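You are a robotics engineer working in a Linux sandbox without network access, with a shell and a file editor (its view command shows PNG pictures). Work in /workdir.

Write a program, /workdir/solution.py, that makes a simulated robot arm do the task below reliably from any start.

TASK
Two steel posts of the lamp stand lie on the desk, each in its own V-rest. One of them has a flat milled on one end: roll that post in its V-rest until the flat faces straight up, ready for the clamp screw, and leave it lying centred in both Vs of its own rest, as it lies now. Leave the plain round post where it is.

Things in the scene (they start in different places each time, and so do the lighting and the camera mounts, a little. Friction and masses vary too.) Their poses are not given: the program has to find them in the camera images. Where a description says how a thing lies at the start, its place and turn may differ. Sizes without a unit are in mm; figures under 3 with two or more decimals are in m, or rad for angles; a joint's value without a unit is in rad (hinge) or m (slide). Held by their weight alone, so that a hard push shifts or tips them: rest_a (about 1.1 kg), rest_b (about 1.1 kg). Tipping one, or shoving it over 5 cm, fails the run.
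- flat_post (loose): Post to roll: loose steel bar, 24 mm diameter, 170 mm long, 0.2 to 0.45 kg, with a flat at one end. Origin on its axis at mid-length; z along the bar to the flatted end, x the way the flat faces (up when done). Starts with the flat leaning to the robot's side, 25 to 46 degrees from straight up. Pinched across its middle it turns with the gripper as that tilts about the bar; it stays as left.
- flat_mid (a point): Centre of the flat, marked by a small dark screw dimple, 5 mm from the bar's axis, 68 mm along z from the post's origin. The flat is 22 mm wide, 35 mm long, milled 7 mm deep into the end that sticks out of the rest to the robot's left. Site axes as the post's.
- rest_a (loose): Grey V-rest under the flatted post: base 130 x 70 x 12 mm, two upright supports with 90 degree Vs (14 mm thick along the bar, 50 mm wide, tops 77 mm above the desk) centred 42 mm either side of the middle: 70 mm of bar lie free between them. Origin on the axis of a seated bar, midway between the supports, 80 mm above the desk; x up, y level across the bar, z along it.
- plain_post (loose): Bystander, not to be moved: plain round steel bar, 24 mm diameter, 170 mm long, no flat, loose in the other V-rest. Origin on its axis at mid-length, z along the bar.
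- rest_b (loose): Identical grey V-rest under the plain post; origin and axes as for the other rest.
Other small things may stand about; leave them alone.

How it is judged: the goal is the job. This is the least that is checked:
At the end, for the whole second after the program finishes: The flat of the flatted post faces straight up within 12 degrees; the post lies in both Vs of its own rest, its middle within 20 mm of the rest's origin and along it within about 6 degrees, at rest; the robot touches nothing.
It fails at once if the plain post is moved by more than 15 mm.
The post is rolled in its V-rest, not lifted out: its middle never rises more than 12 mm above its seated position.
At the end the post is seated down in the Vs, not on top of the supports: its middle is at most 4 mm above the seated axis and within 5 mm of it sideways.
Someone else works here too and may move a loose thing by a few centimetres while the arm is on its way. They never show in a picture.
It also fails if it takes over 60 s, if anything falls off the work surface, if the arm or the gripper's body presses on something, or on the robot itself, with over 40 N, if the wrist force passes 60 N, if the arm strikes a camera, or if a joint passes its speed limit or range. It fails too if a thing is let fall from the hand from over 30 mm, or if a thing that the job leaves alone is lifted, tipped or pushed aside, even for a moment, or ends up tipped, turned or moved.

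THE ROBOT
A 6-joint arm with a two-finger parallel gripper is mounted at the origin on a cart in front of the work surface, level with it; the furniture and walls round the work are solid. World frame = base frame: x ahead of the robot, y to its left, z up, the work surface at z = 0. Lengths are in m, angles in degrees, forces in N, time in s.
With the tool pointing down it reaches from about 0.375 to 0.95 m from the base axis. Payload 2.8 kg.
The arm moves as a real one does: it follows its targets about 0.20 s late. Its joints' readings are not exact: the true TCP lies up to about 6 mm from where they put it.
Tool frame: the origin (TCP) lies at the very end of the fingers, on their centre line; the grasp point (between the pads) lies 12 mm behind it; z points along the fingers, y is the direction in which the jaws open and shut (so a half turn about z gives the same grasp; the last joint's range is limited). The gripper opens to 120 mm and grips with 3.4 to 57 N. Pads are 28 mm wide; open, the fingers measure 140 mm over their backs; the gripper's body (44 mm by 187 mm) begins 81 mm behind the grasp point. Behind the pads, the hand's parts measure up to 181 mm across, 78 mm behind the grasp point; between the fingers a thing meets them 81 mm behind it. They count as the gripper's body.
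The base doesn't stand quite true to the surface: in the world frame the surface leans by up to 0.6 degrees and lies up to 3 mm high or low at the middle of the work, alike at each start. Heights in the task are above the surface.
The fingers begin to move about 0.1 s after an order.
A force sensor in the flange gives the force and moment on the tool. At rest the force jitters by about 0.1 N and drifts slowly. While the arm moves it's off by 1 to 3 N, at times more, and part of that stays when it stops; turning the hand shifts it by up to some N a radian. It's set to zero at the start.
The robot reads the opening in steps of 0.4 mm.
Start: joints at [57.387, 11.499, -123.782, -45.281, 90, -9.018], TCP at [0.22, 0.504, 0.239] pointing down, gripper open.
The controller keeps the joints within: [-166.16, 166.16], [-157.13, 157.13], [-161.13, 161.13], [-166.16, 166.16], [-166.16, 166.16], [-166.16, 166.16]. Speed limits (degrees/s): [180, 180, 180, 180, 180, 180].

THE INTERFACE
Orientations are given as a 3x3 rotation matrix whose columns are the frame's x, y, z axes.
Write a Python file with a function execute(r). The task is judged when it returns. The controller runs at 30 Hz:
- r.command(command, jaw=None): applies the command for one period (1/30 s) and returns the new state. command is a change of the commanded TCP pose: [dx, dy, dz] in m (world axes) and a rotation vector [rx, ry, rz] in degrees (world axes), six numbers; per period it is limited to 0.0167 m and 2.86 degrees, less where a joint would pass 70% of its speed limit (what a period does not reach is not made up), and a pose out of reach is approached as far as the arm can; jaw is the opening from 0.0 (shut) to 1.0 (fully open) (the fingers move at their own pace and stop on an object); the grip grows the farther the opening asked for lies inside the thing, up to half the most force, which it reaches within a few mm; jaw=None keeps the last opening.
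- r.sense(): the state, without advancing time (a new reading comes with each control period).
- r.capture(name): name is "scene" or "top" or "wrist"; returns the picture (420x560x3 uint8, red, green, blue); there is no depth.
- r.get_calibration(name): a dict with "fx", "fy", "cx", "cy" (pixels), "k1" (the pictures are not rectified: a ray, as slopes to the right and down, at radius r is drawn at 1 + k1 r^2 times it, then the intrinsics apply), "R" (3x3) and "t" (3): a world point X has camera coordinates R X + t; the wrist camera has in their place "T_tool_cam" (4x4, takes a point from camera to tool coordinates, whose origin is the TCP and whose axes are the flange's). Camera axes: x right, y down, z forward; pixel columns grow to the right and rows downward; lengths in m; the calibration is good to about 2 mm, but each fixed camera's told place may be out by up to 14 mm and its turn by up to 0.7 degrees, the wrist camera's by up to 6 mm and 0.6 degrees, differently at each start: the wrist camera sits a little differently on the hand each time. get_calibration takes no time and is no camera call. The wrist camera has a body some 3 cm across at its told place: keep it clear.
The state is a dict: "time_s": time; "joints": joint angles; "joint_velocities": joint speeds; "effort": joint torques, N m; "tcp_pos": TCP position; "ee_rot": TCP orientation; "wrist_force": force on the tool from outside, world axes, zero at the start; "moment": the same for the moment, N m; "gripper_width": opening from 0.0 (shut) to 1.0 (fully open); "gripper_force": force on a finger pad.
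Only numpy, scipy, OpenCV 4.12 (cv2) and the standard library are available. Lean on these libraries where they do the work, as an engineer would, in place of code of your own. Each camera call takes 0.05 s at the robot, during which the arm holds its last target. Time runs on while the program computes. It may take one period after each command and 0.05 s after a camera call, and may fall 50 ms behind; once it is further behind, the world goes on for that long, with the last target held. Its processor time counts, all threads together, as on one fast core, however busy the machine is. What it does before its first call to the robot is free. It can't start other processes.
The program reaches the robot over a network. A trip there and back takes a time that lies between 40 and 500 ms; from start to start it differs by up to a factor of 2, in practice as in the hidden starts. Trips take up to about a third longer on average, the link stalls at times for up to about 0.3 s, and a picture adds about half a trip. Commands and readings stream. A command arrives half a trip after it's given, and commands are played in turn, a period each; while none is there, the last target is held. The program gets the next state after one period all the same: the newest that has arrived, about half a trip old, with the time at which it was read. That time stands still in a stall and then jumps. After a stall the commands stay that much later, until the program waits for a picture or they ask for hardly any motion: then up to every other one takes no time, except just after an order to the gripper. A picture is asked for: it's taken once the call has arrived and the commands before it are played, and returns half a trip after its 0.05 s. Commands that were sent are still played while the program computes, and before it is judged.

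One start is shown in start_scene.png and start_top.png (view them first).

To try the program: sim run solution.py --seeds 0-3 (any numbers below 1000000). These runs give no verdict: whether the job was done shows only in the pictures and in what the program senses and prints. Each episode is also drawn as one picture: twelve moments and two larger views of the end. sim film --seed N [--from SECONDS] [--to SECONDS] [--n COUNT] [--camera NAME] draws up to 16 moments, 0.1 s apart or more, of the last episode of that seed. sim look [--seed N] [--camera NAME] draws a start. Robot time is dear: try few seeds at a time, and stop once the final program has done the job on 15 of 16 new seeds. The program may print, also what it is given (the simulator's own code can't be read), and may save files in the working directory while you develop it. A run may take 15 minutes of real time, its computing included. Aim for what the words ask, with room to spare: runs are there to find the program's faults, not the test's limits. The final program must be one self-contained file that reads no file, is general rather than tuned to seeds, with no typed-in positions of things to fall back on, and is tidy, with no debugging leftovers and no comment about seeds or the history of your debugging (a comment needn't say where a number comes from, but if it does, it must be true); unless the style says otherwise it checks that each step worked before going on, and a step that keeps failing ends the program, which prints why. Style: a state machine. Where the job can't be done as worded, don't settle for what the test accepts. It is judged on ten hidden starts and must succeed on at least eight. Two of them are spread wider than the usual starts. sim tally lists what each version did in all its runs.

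View /workdir/start_scene.png

View /workdir/start_top.png

```bash
cd /workdir; ls -la; sim --help; sim run --help; sim look --help; nproc; python3 -V
```

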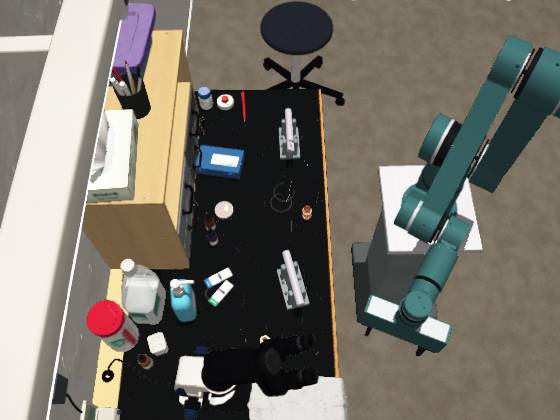

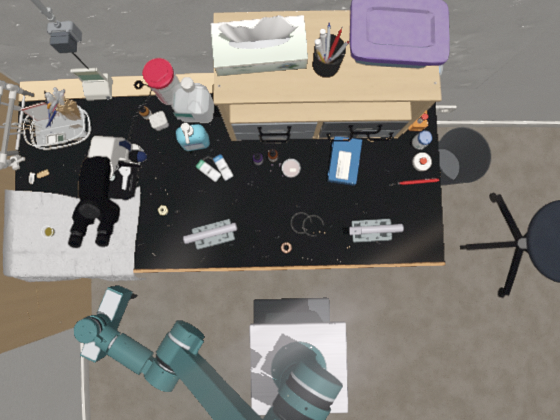

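```text
total 636
drwxr-xr-x  3 agent agent   4096 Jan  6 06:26 .
drwxr-xr-x 23 root  root    4096 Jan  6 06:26 ..
drwxr-xr-x  2 agent agent   4096 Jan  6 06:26 pics
-rw-r--r--  1 agent agent 294355 Jan  1  1970 start_scene.png
-rw-r--r--  1 agent agent 340341 Jan  1  1970 start_top.png
usage: sim [-h] {run,look,film,tally} ...

positional arguments:
  {run,look,film,tally}

options:
  -h, --help            show this help message and exit
usage: sim run [-h] [--seeds SEEDS] [--film] program

positional arguments:
  program

options:
  -h, --help     show this help message and exit
  --seeds SEEDS
  --film
usage: sim look [-h] [--seed SEED] [--camera CAMERA]

options:
  -h, --help       show this help message and exit
  --seed SEED
  --camera CAMERA
4
Python 3.13.15
```

```bash
cd /workdir; for s in 0 1 2 3 4 5; do sim look --seed $s --camera top; done; sim look --seed 0 --camera wrist; sim look --seed 0 --camera scene; sim film --help; ls -la pics; python3 -c "import cv2,scipy,numpy;print(cv2.__version__,scipy.__version__,numpy.__version__)"; pip list 2>/dev/null
```

```text
picture: /workdir/pics/look_1.png
picture: /workdir/pics/look_2.png
picture: /workdir/pics/look_3.png
picture: /workdir/pics/look_4.png
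picture: /workdir/pics/look_5.png
picture: /workdir/pics/look_6.png
picture: /workdir/pics/look_7.png
picture: /workdir/pics/look_8.png
usage: sim film [-h] [--seed SEED] [--from START] [--to STOP] [--n N]
                [--camera CAMERA]

options:
  -h, --help       show this help message and exit
  --seed SEED
  --from START
  --to STOP
  --n N
  --camera CAMERA
total 2696
drwxr-xr-x 2 agent agent   4096 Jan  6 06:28 .
drwxr-xr-x 3 agent agent   4096 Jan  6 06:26 ..
-rw-r--r-- 1 agent agent 345708 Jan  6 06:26 look_1.png
-rw-r--r-- 1 agent agent 348740 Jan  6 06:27 look_2.png
-rw-r--r-- 1 agent agent 355391 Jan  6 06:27 look_3.png
-rw-r--r-- 1 agent agent 346925 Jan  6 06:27 look_4.png
-rw-r--r-- 1 agent agent 357807 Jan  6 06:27 look_5.png
-rw-r--r-- 1 agent agent 356014 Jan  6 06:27 look_6.png
-rw-r--r-- 1 agent agent 339857 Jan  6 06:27 look_7.png
-rw-r--r-- 1 agent agent 287466 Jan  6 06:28 look_8.png
4.12.0 1.16.1 2.3.5
```

```bash
cd /workdir; python3 -c "
import cv2,numpy as np
im=[cv2.resize(cv2.imread(f'pics/look_{i}.png')[120:300,110:470],None,fx=2.5,fy=2.5,interpolation=cv2.INTER_CUBIC) for i in range(1,7)]
cv2.imwrite('m.png',np.vstack([np.hstack(im[i:i+2]) for i in (0,2,4)]))
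cv2.imwrite('m2.png',np.hstack([cv2.imread('pics/look_7.png'),cv2.imread('pics/look_8.png')]))"
```

View /workdir/m.png

View /workdir/m2.png

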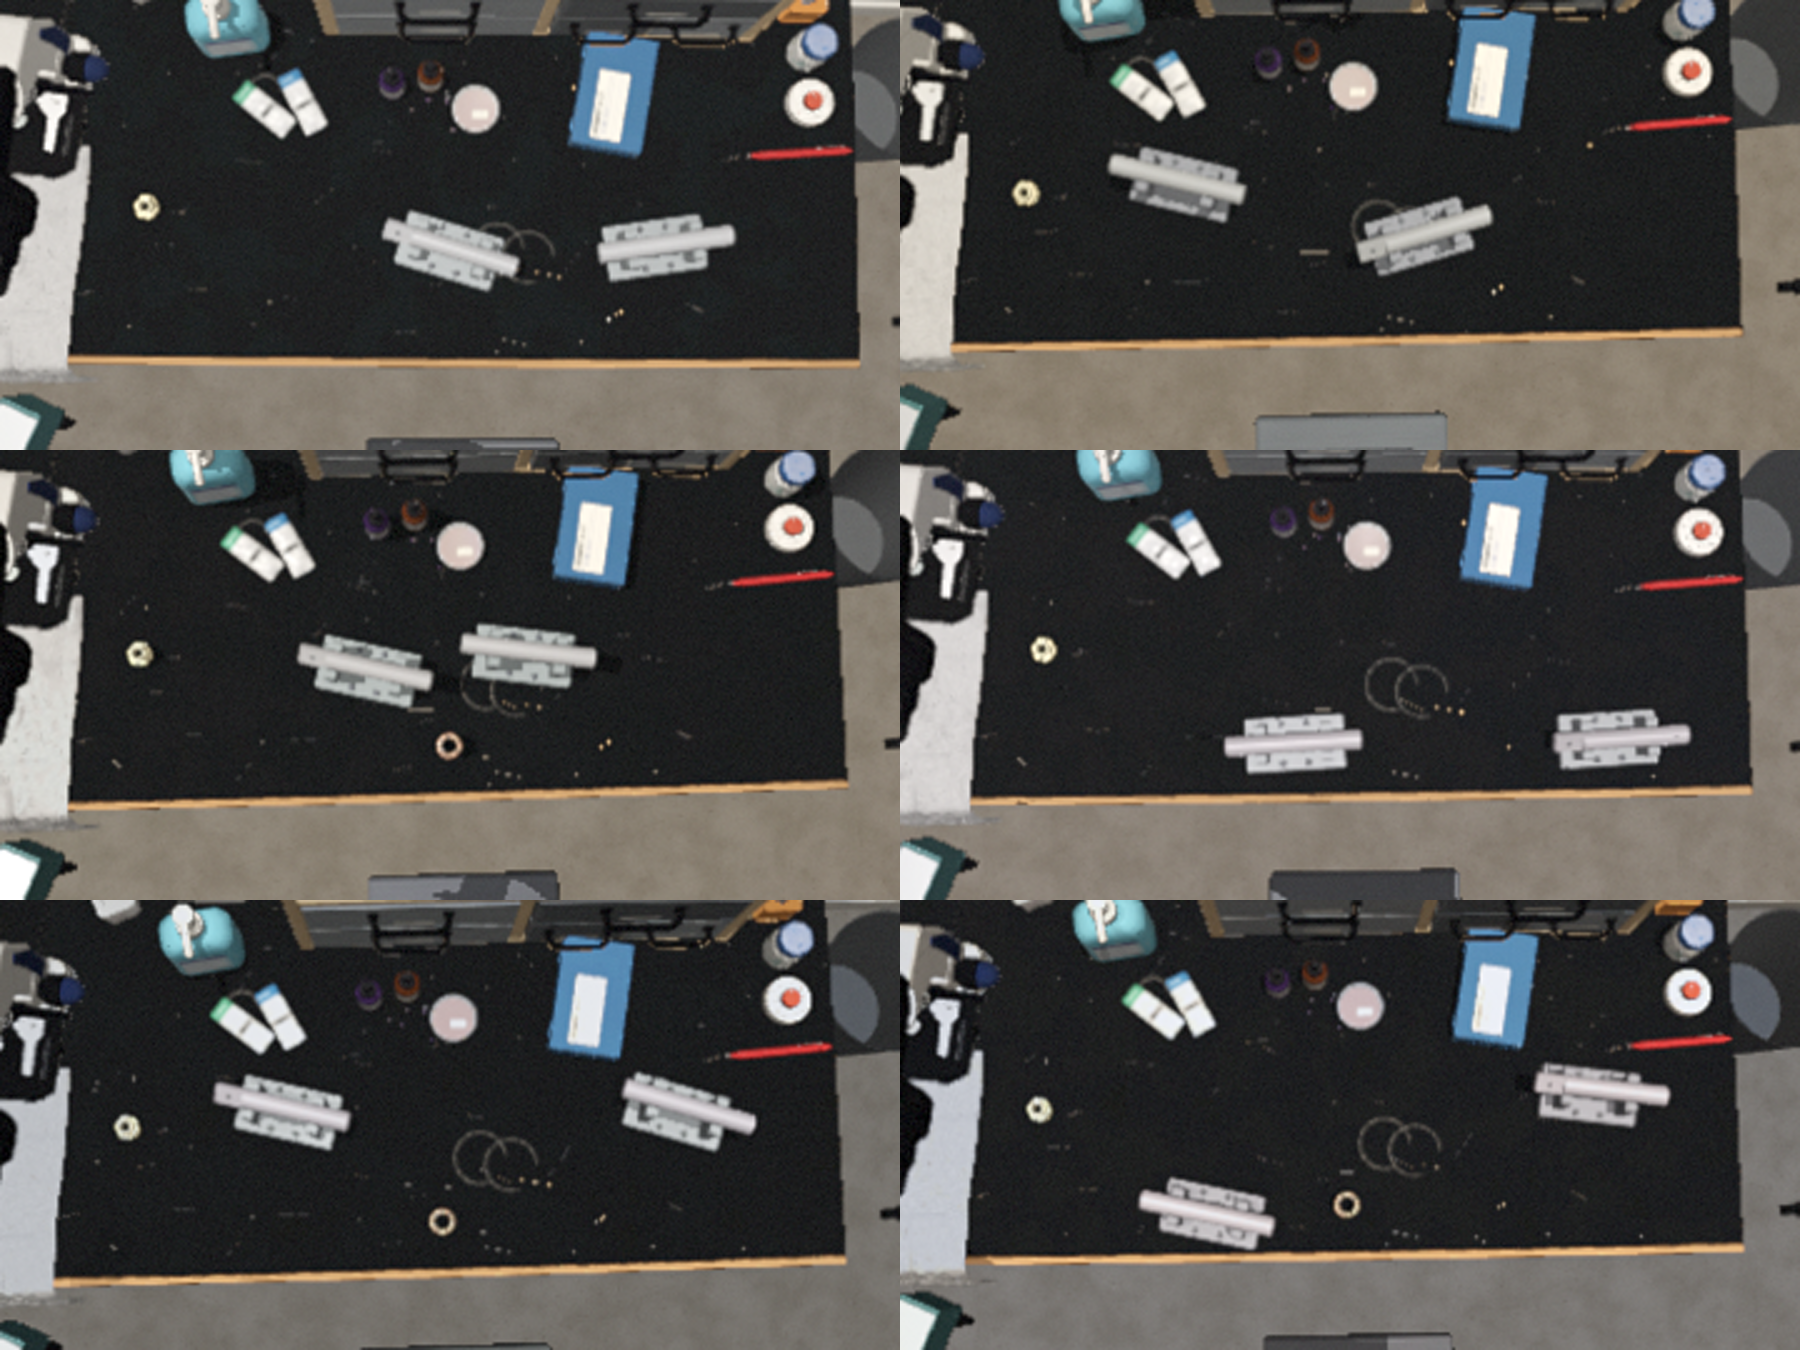

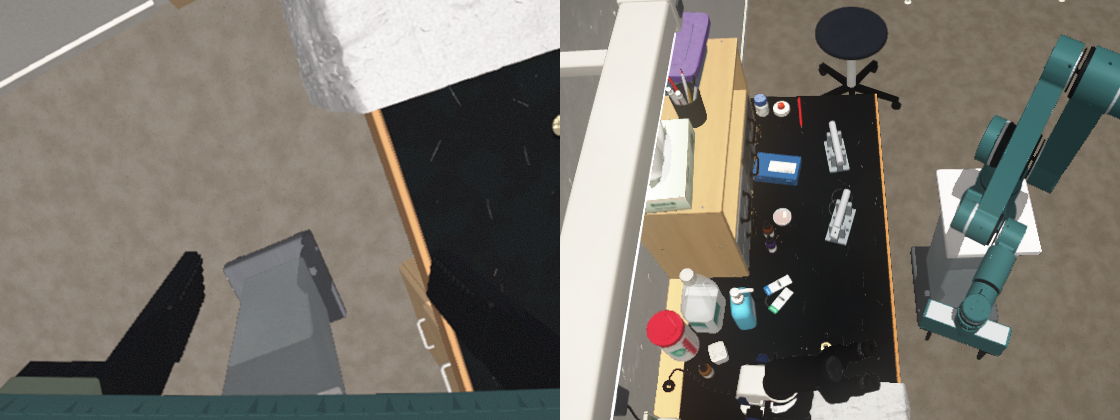

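```bash
cd /workdir; mkdir -p d; cat > p0.py <<'E'
import numpy as np, pickle, time
def execute(r):
    np.set_printoptions(precision=4,suppress=True)
    print(r.sense())
    for n in ('scene','top','wrist'):
        print(n,r.get_calibration(n))
    for n in ('scene','top','wrist'):
        im=r.capture(n); print(r.sense()['time_s'])
    for i in range(10):
        print(r.command([0]*6)['time_s'])
E
time sim run p0.py --seeds 0
```

```text
seed 0: ran (4.09 s)
  peaks (forces smoothed over 0.04 s; joint_speed as a share of its limit): {'wrist_N': 0.23, 'joint_speed': 0.0}
  printed:
    {'time_s': 0.0, 'joints': array([  57.384 ,   11.5131, -124.1579,  -45.0155,   89.9978,   -9.0208]), 'joint_velocities': array([ 0.0873, -0.0089, -0.2833, -0.091 , -0.2195, -0.0069]), 'effort': array([  0.026 , -41.4766,  15.3063,  -3.81  ,   0.0048,   0.0019]), 'tcp_pos': array([0.2178, 0.5003, 0.2345]), 'ee_rot': array([[ 0.4002,  0.9164, -0.0061],
           [ 0.9163, -0.4003, -0.0097],
           [-0.0113, -0.0018, -0.9999]]), 'wrist_force': array([0., 0., 0.]), 'moment': array([-0.    , -0.0007,  0.0004]), 'gripper_force': 0.0, 'gripper_width': 0.9997834776815455}
    scene {'fx': 537.0909922572557, 'fy': 537.0909922572557, 'cx': 281.50508907184184, 'cy': 209.9622601072068, 'k1': -0.07205908225274185, 'R': array([[-0.9992,  0.0383, -0.0092],
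           [ 0.0381,  0.8784, -0.4765],
           [-0.0102, -0.4765, -0.8791]]), 't': array([ 0.4586, -0.0126,  1.7562])}
    top {'fx': 474.2322559613603, 'fy': 474.2322559613603, 'cx': 277.7416606541212, 'cy': 211.89084404574535, 'k1': -0.11633601652438882, 'R': array([[-0.003 , -1.    , -0.0002],
           [-0.9973,  0.003 , -0.0739],
           [ 0.0739, -0.    , -0.9973]]), 't': array([0.084 , 0.5138, 1.5283])}
    wrist {'fx': 332.1281413782672, 'fy': 332.1281413782672, 'cx': 280.3881411218267, 'cy': 209.7319163640502, 'k1': -0.028232055715994808, 'T_tool_cam': array([[-0.0007, -0.9581, -0.2865,  0.0808],
           [ 1.    , -0.0006, -0.0003, -0.0176],
           [ 0.0001, -0.2865,  0.9581, -0.1626],
           [ 0.    ,  0.    ,  0.    ,  1.    ]])}
    0.5083
    1.2917
    1.9583
    1.9917
    2.025
    2.0583
    2.0917
    2.1167
    2.125
    2.1583
    2.1917
    2.225
    2.2583
seed 0 drawn, picture: /workdir/pics/film_1_0.png
1 run

real	0m26.217s
user	0m0.068s
sys	0m0.012s
```

```bash
cd /workdir; cat > base.py <<'E'
import numpy as np, cv2, pickle, time
from scipy.spatial.transform import Rotation as Rot, Slerp
class View:
    def __init__(s,img,cal,R,t): s.img,s.cal,s.R,s.t=img,cal,np.array(R),np.array(t)
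    def project(s,X):
        c=X@s.R.T+s.t; p=c[...,:2]/c[...,2:]
        p=p*(1+s.cal['k1']*np.minimum((p*p).sum(-1,keepdims=True),2))
        return p*[s.cal['fx'],s.cal['fy']]+[s.cal['cx'],s.cal['cy']]
def rect(l,w,yaw,res,n):
    g=(np.arange(n)-n//2)*res; X,Y=np.meshgrid(g,g,indexing='ij')
    a=-X*np.sin(yaw)+Y*np.cos(yaw); b=X*np.cos(yaw)+Y*np.sin(yaw)
    return ((abs(a)<=l/2)&(abs(b)<=w/2)).astype(np.float32)
def find_rests(v):
    res=.003; xs=np.arange(.25,.78,res); ys=np.arange(-.62,.62,res)
    X,Y=np.meshgrid(xs,ys,indexing='ij')
    im=v.img.astype(np.float32); lo=im.min(2); hi=im.max(2)
    m=(np.clip((lo-45)/50,0,1)*np.clip((.35-(hi-lo)/(hi+1))/.15,0,1)).astype(np.float32)
    def plane(z):
        p=v.project(np.dstack([X,Y,np.full_like(X,z)])).astype(np.float32)
        return cv2.remap(m,p,None,cv2.INTER_LINEAR)
    b,t=plane(.012),plane(.08); S=[]; yaws=np.radians(np.arange(-48,49,4))
    for yaw in yaws:
        R=lambda l,w:rect(l,w,yaw,res,71)
        n=lambda k:k/k.sum()
        kb=n(R(.13,.07))-n(R(.13,.11)-R(.13,.08))
        kt=n(R(.17,.022))+n(R(.17,.022)-R(.14,.022))-n(R(.2,.022)-R(.178,.022))
        S.append(cv2.filter2D(b,-1,kb)+.5*cv2.filter2D(t,-1,kt))
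    S=np.array(S); out=[]
    for _ in range(4):
        k,i,j=np.unravel_index(S.argmax(),S.shape); out.append((xs[i],ys[j],yaws[k],S[k,i,j]))
        S[:,np.hypot(X-xs[i],Y-ys[j])<.09]=-9
    return out
def tool(yaw,tilt=0):
    a=np.array([-np.sin(yaw),np.cos(yaw),0]); z=np.array([0,0,-1.])
    return Rot.from_rotvec(a*tilt).as_matrix()@np.column_stack([a,np.cross(z,a),z])
class Arm:
    def __init__(s,r):
        s.r=r; s.s=r.sense(); s.p=s.s['tcp_pos'].copy(); s.R=s.s['ee_rot'].copy(); s.log=[]; s.shots=[]
    def step(s,p,R,jaw=None):
        s.s=s.r.command(np.r_[p-s.p,Rot.from_matrix(R@s.R.T).as_rotvec(degrees=True)],jaw); s.p,s.R=p,R
        s.log.append((s.s,p,R))
    def move(s,p,R,v=.25,w=45,jaw=None):
        p0,R0=s.p,s.R; rv=Rot.from_matrix(R@R0.T).as_rotvec()
        n=int(30*1.5*max(np.linalg.norm(p-p0)/v,np.degrees(np.linalg.norm(rv))/w,.3))
        for i in range(1,n+1):
            u=i/n; u=u*u*(3-2*u); s.step(p0+(p-p0)*u,Rot.from_rotvec(rv*u).as_matrix()@R0,jaw)
    def hold(s,t,jaw=None):
        for i in range(int(t*30)): s.step(s.p,s.R,jaw)
    def shot(s,tag):
        s.hold(.5); im=s.r.capture('wrist'); s.s=s.r.sense()
        s.shots.append(dict(tag=tag,img=im,s=s.s,p=s.p,R=s.R))
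E
cat > t1.py <<'E'
from base import *
cal={'fx': 474.23, 'fy': 474.23, 'cx': 277.74, 'cy': 211.89, 'k1': -0.1163}
R=[[-0.003,-1,-0.0002],[-0.9973,0.003,-0.0739],[0.0739,0,-0.9973]];t=[0.084,0.5138,1.5283]
for f in [f'pics/look_{i}.png' for i in range(1,7)]+['start_top.png']:
    t0=time.time();print(np.round(find_rests(View(cv2.imread(f)[...,::-1],cal,R,t)),3).tolist(),time.time()-t0)
top=View(None,cal,R,t)
sc=View(None,{'fx':537.09,'fy':537.09,'cx':281.5,'cy':209.96,'k1':-0.072},[[-0.9992,0.0383,-0.0092],[0.0381,0.8784,-0.4765],[-0.0102,-0.4765,-0.8791]],[0.4586,-0.0126,1.7562])
for v in (top,sc): print(-v.R.T@v.t)
E
python3 t1.py; python3 -c "
import cv2,numpy as np
cv2.imwrite('m.png',cv2.resize(np.hstack([cv2.imread('pics/look_1.png'),cv2.imread('pics/look_8.png')]),None,fx=1.75,fy=1.75,interpolation=cv2.INTER_CUBIC))"
```

View /workdir/m.png

```text
[[0.493, -0.227, 0.14, 1.969], [0.487, 0.046, -0.279, 1.939], [0.727, 0.601, -0.698, 1.192], [0.301, 0.472, 0.0, 1.088]] 1.3681142330169678
[[0.508, -0.047, 0.279, 1.949], [0.577, 0.262, -0.209, 1.934], [0.571, 0.619, 0.0, 1.268], [0.619, -0.536, 0.14, 1.132]] 1.3640737533569336
[[0.547, -0.053, -0.14, 1.968], [0.526, 0.151, -0.209, 1.959], [0.724, 0.604, -0.838, 1.219], [0.607, -0.539, 0.14, 1.134]] 1.2594325542449951
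[[0.436, -0.296, 0.07, 1.953], [0.433, 0.118, 0.07, 1.935], [0.316, -0.026, 0.0, 1.178], [0.313, 0.079, 0.0, 1.165]] 1.5997068881988525
[[0.541, 0.256, -0.209, 1.96], [0.538, -0.257, -0.279, 1.953], [0.523, 0.619, 0.0, 1.207], [0.58, -0.536, 0.14, 1.199]] 1.603977918624878
[[0.406, 0.226, -0.209, 1.955], [0.562, -0.275, -0.14, 1.936], [0.724, 0.604, -0.838, 1.226], [0.586, -0.536, 0.14, 1.209]] 1.4751615524291992
[[0.454, -0.227, 0.07, 1.965], [0.442, 0.295, 0.279, 1.902], [0.775, 0.142, 0.07, 1.146], [0.574, -0.524, 0.14, 1.11]] 1.1900241374969482
[0.39972337 0.0824586  1.56216021]
[0.47662642 0.83033276 1.54209064]
```

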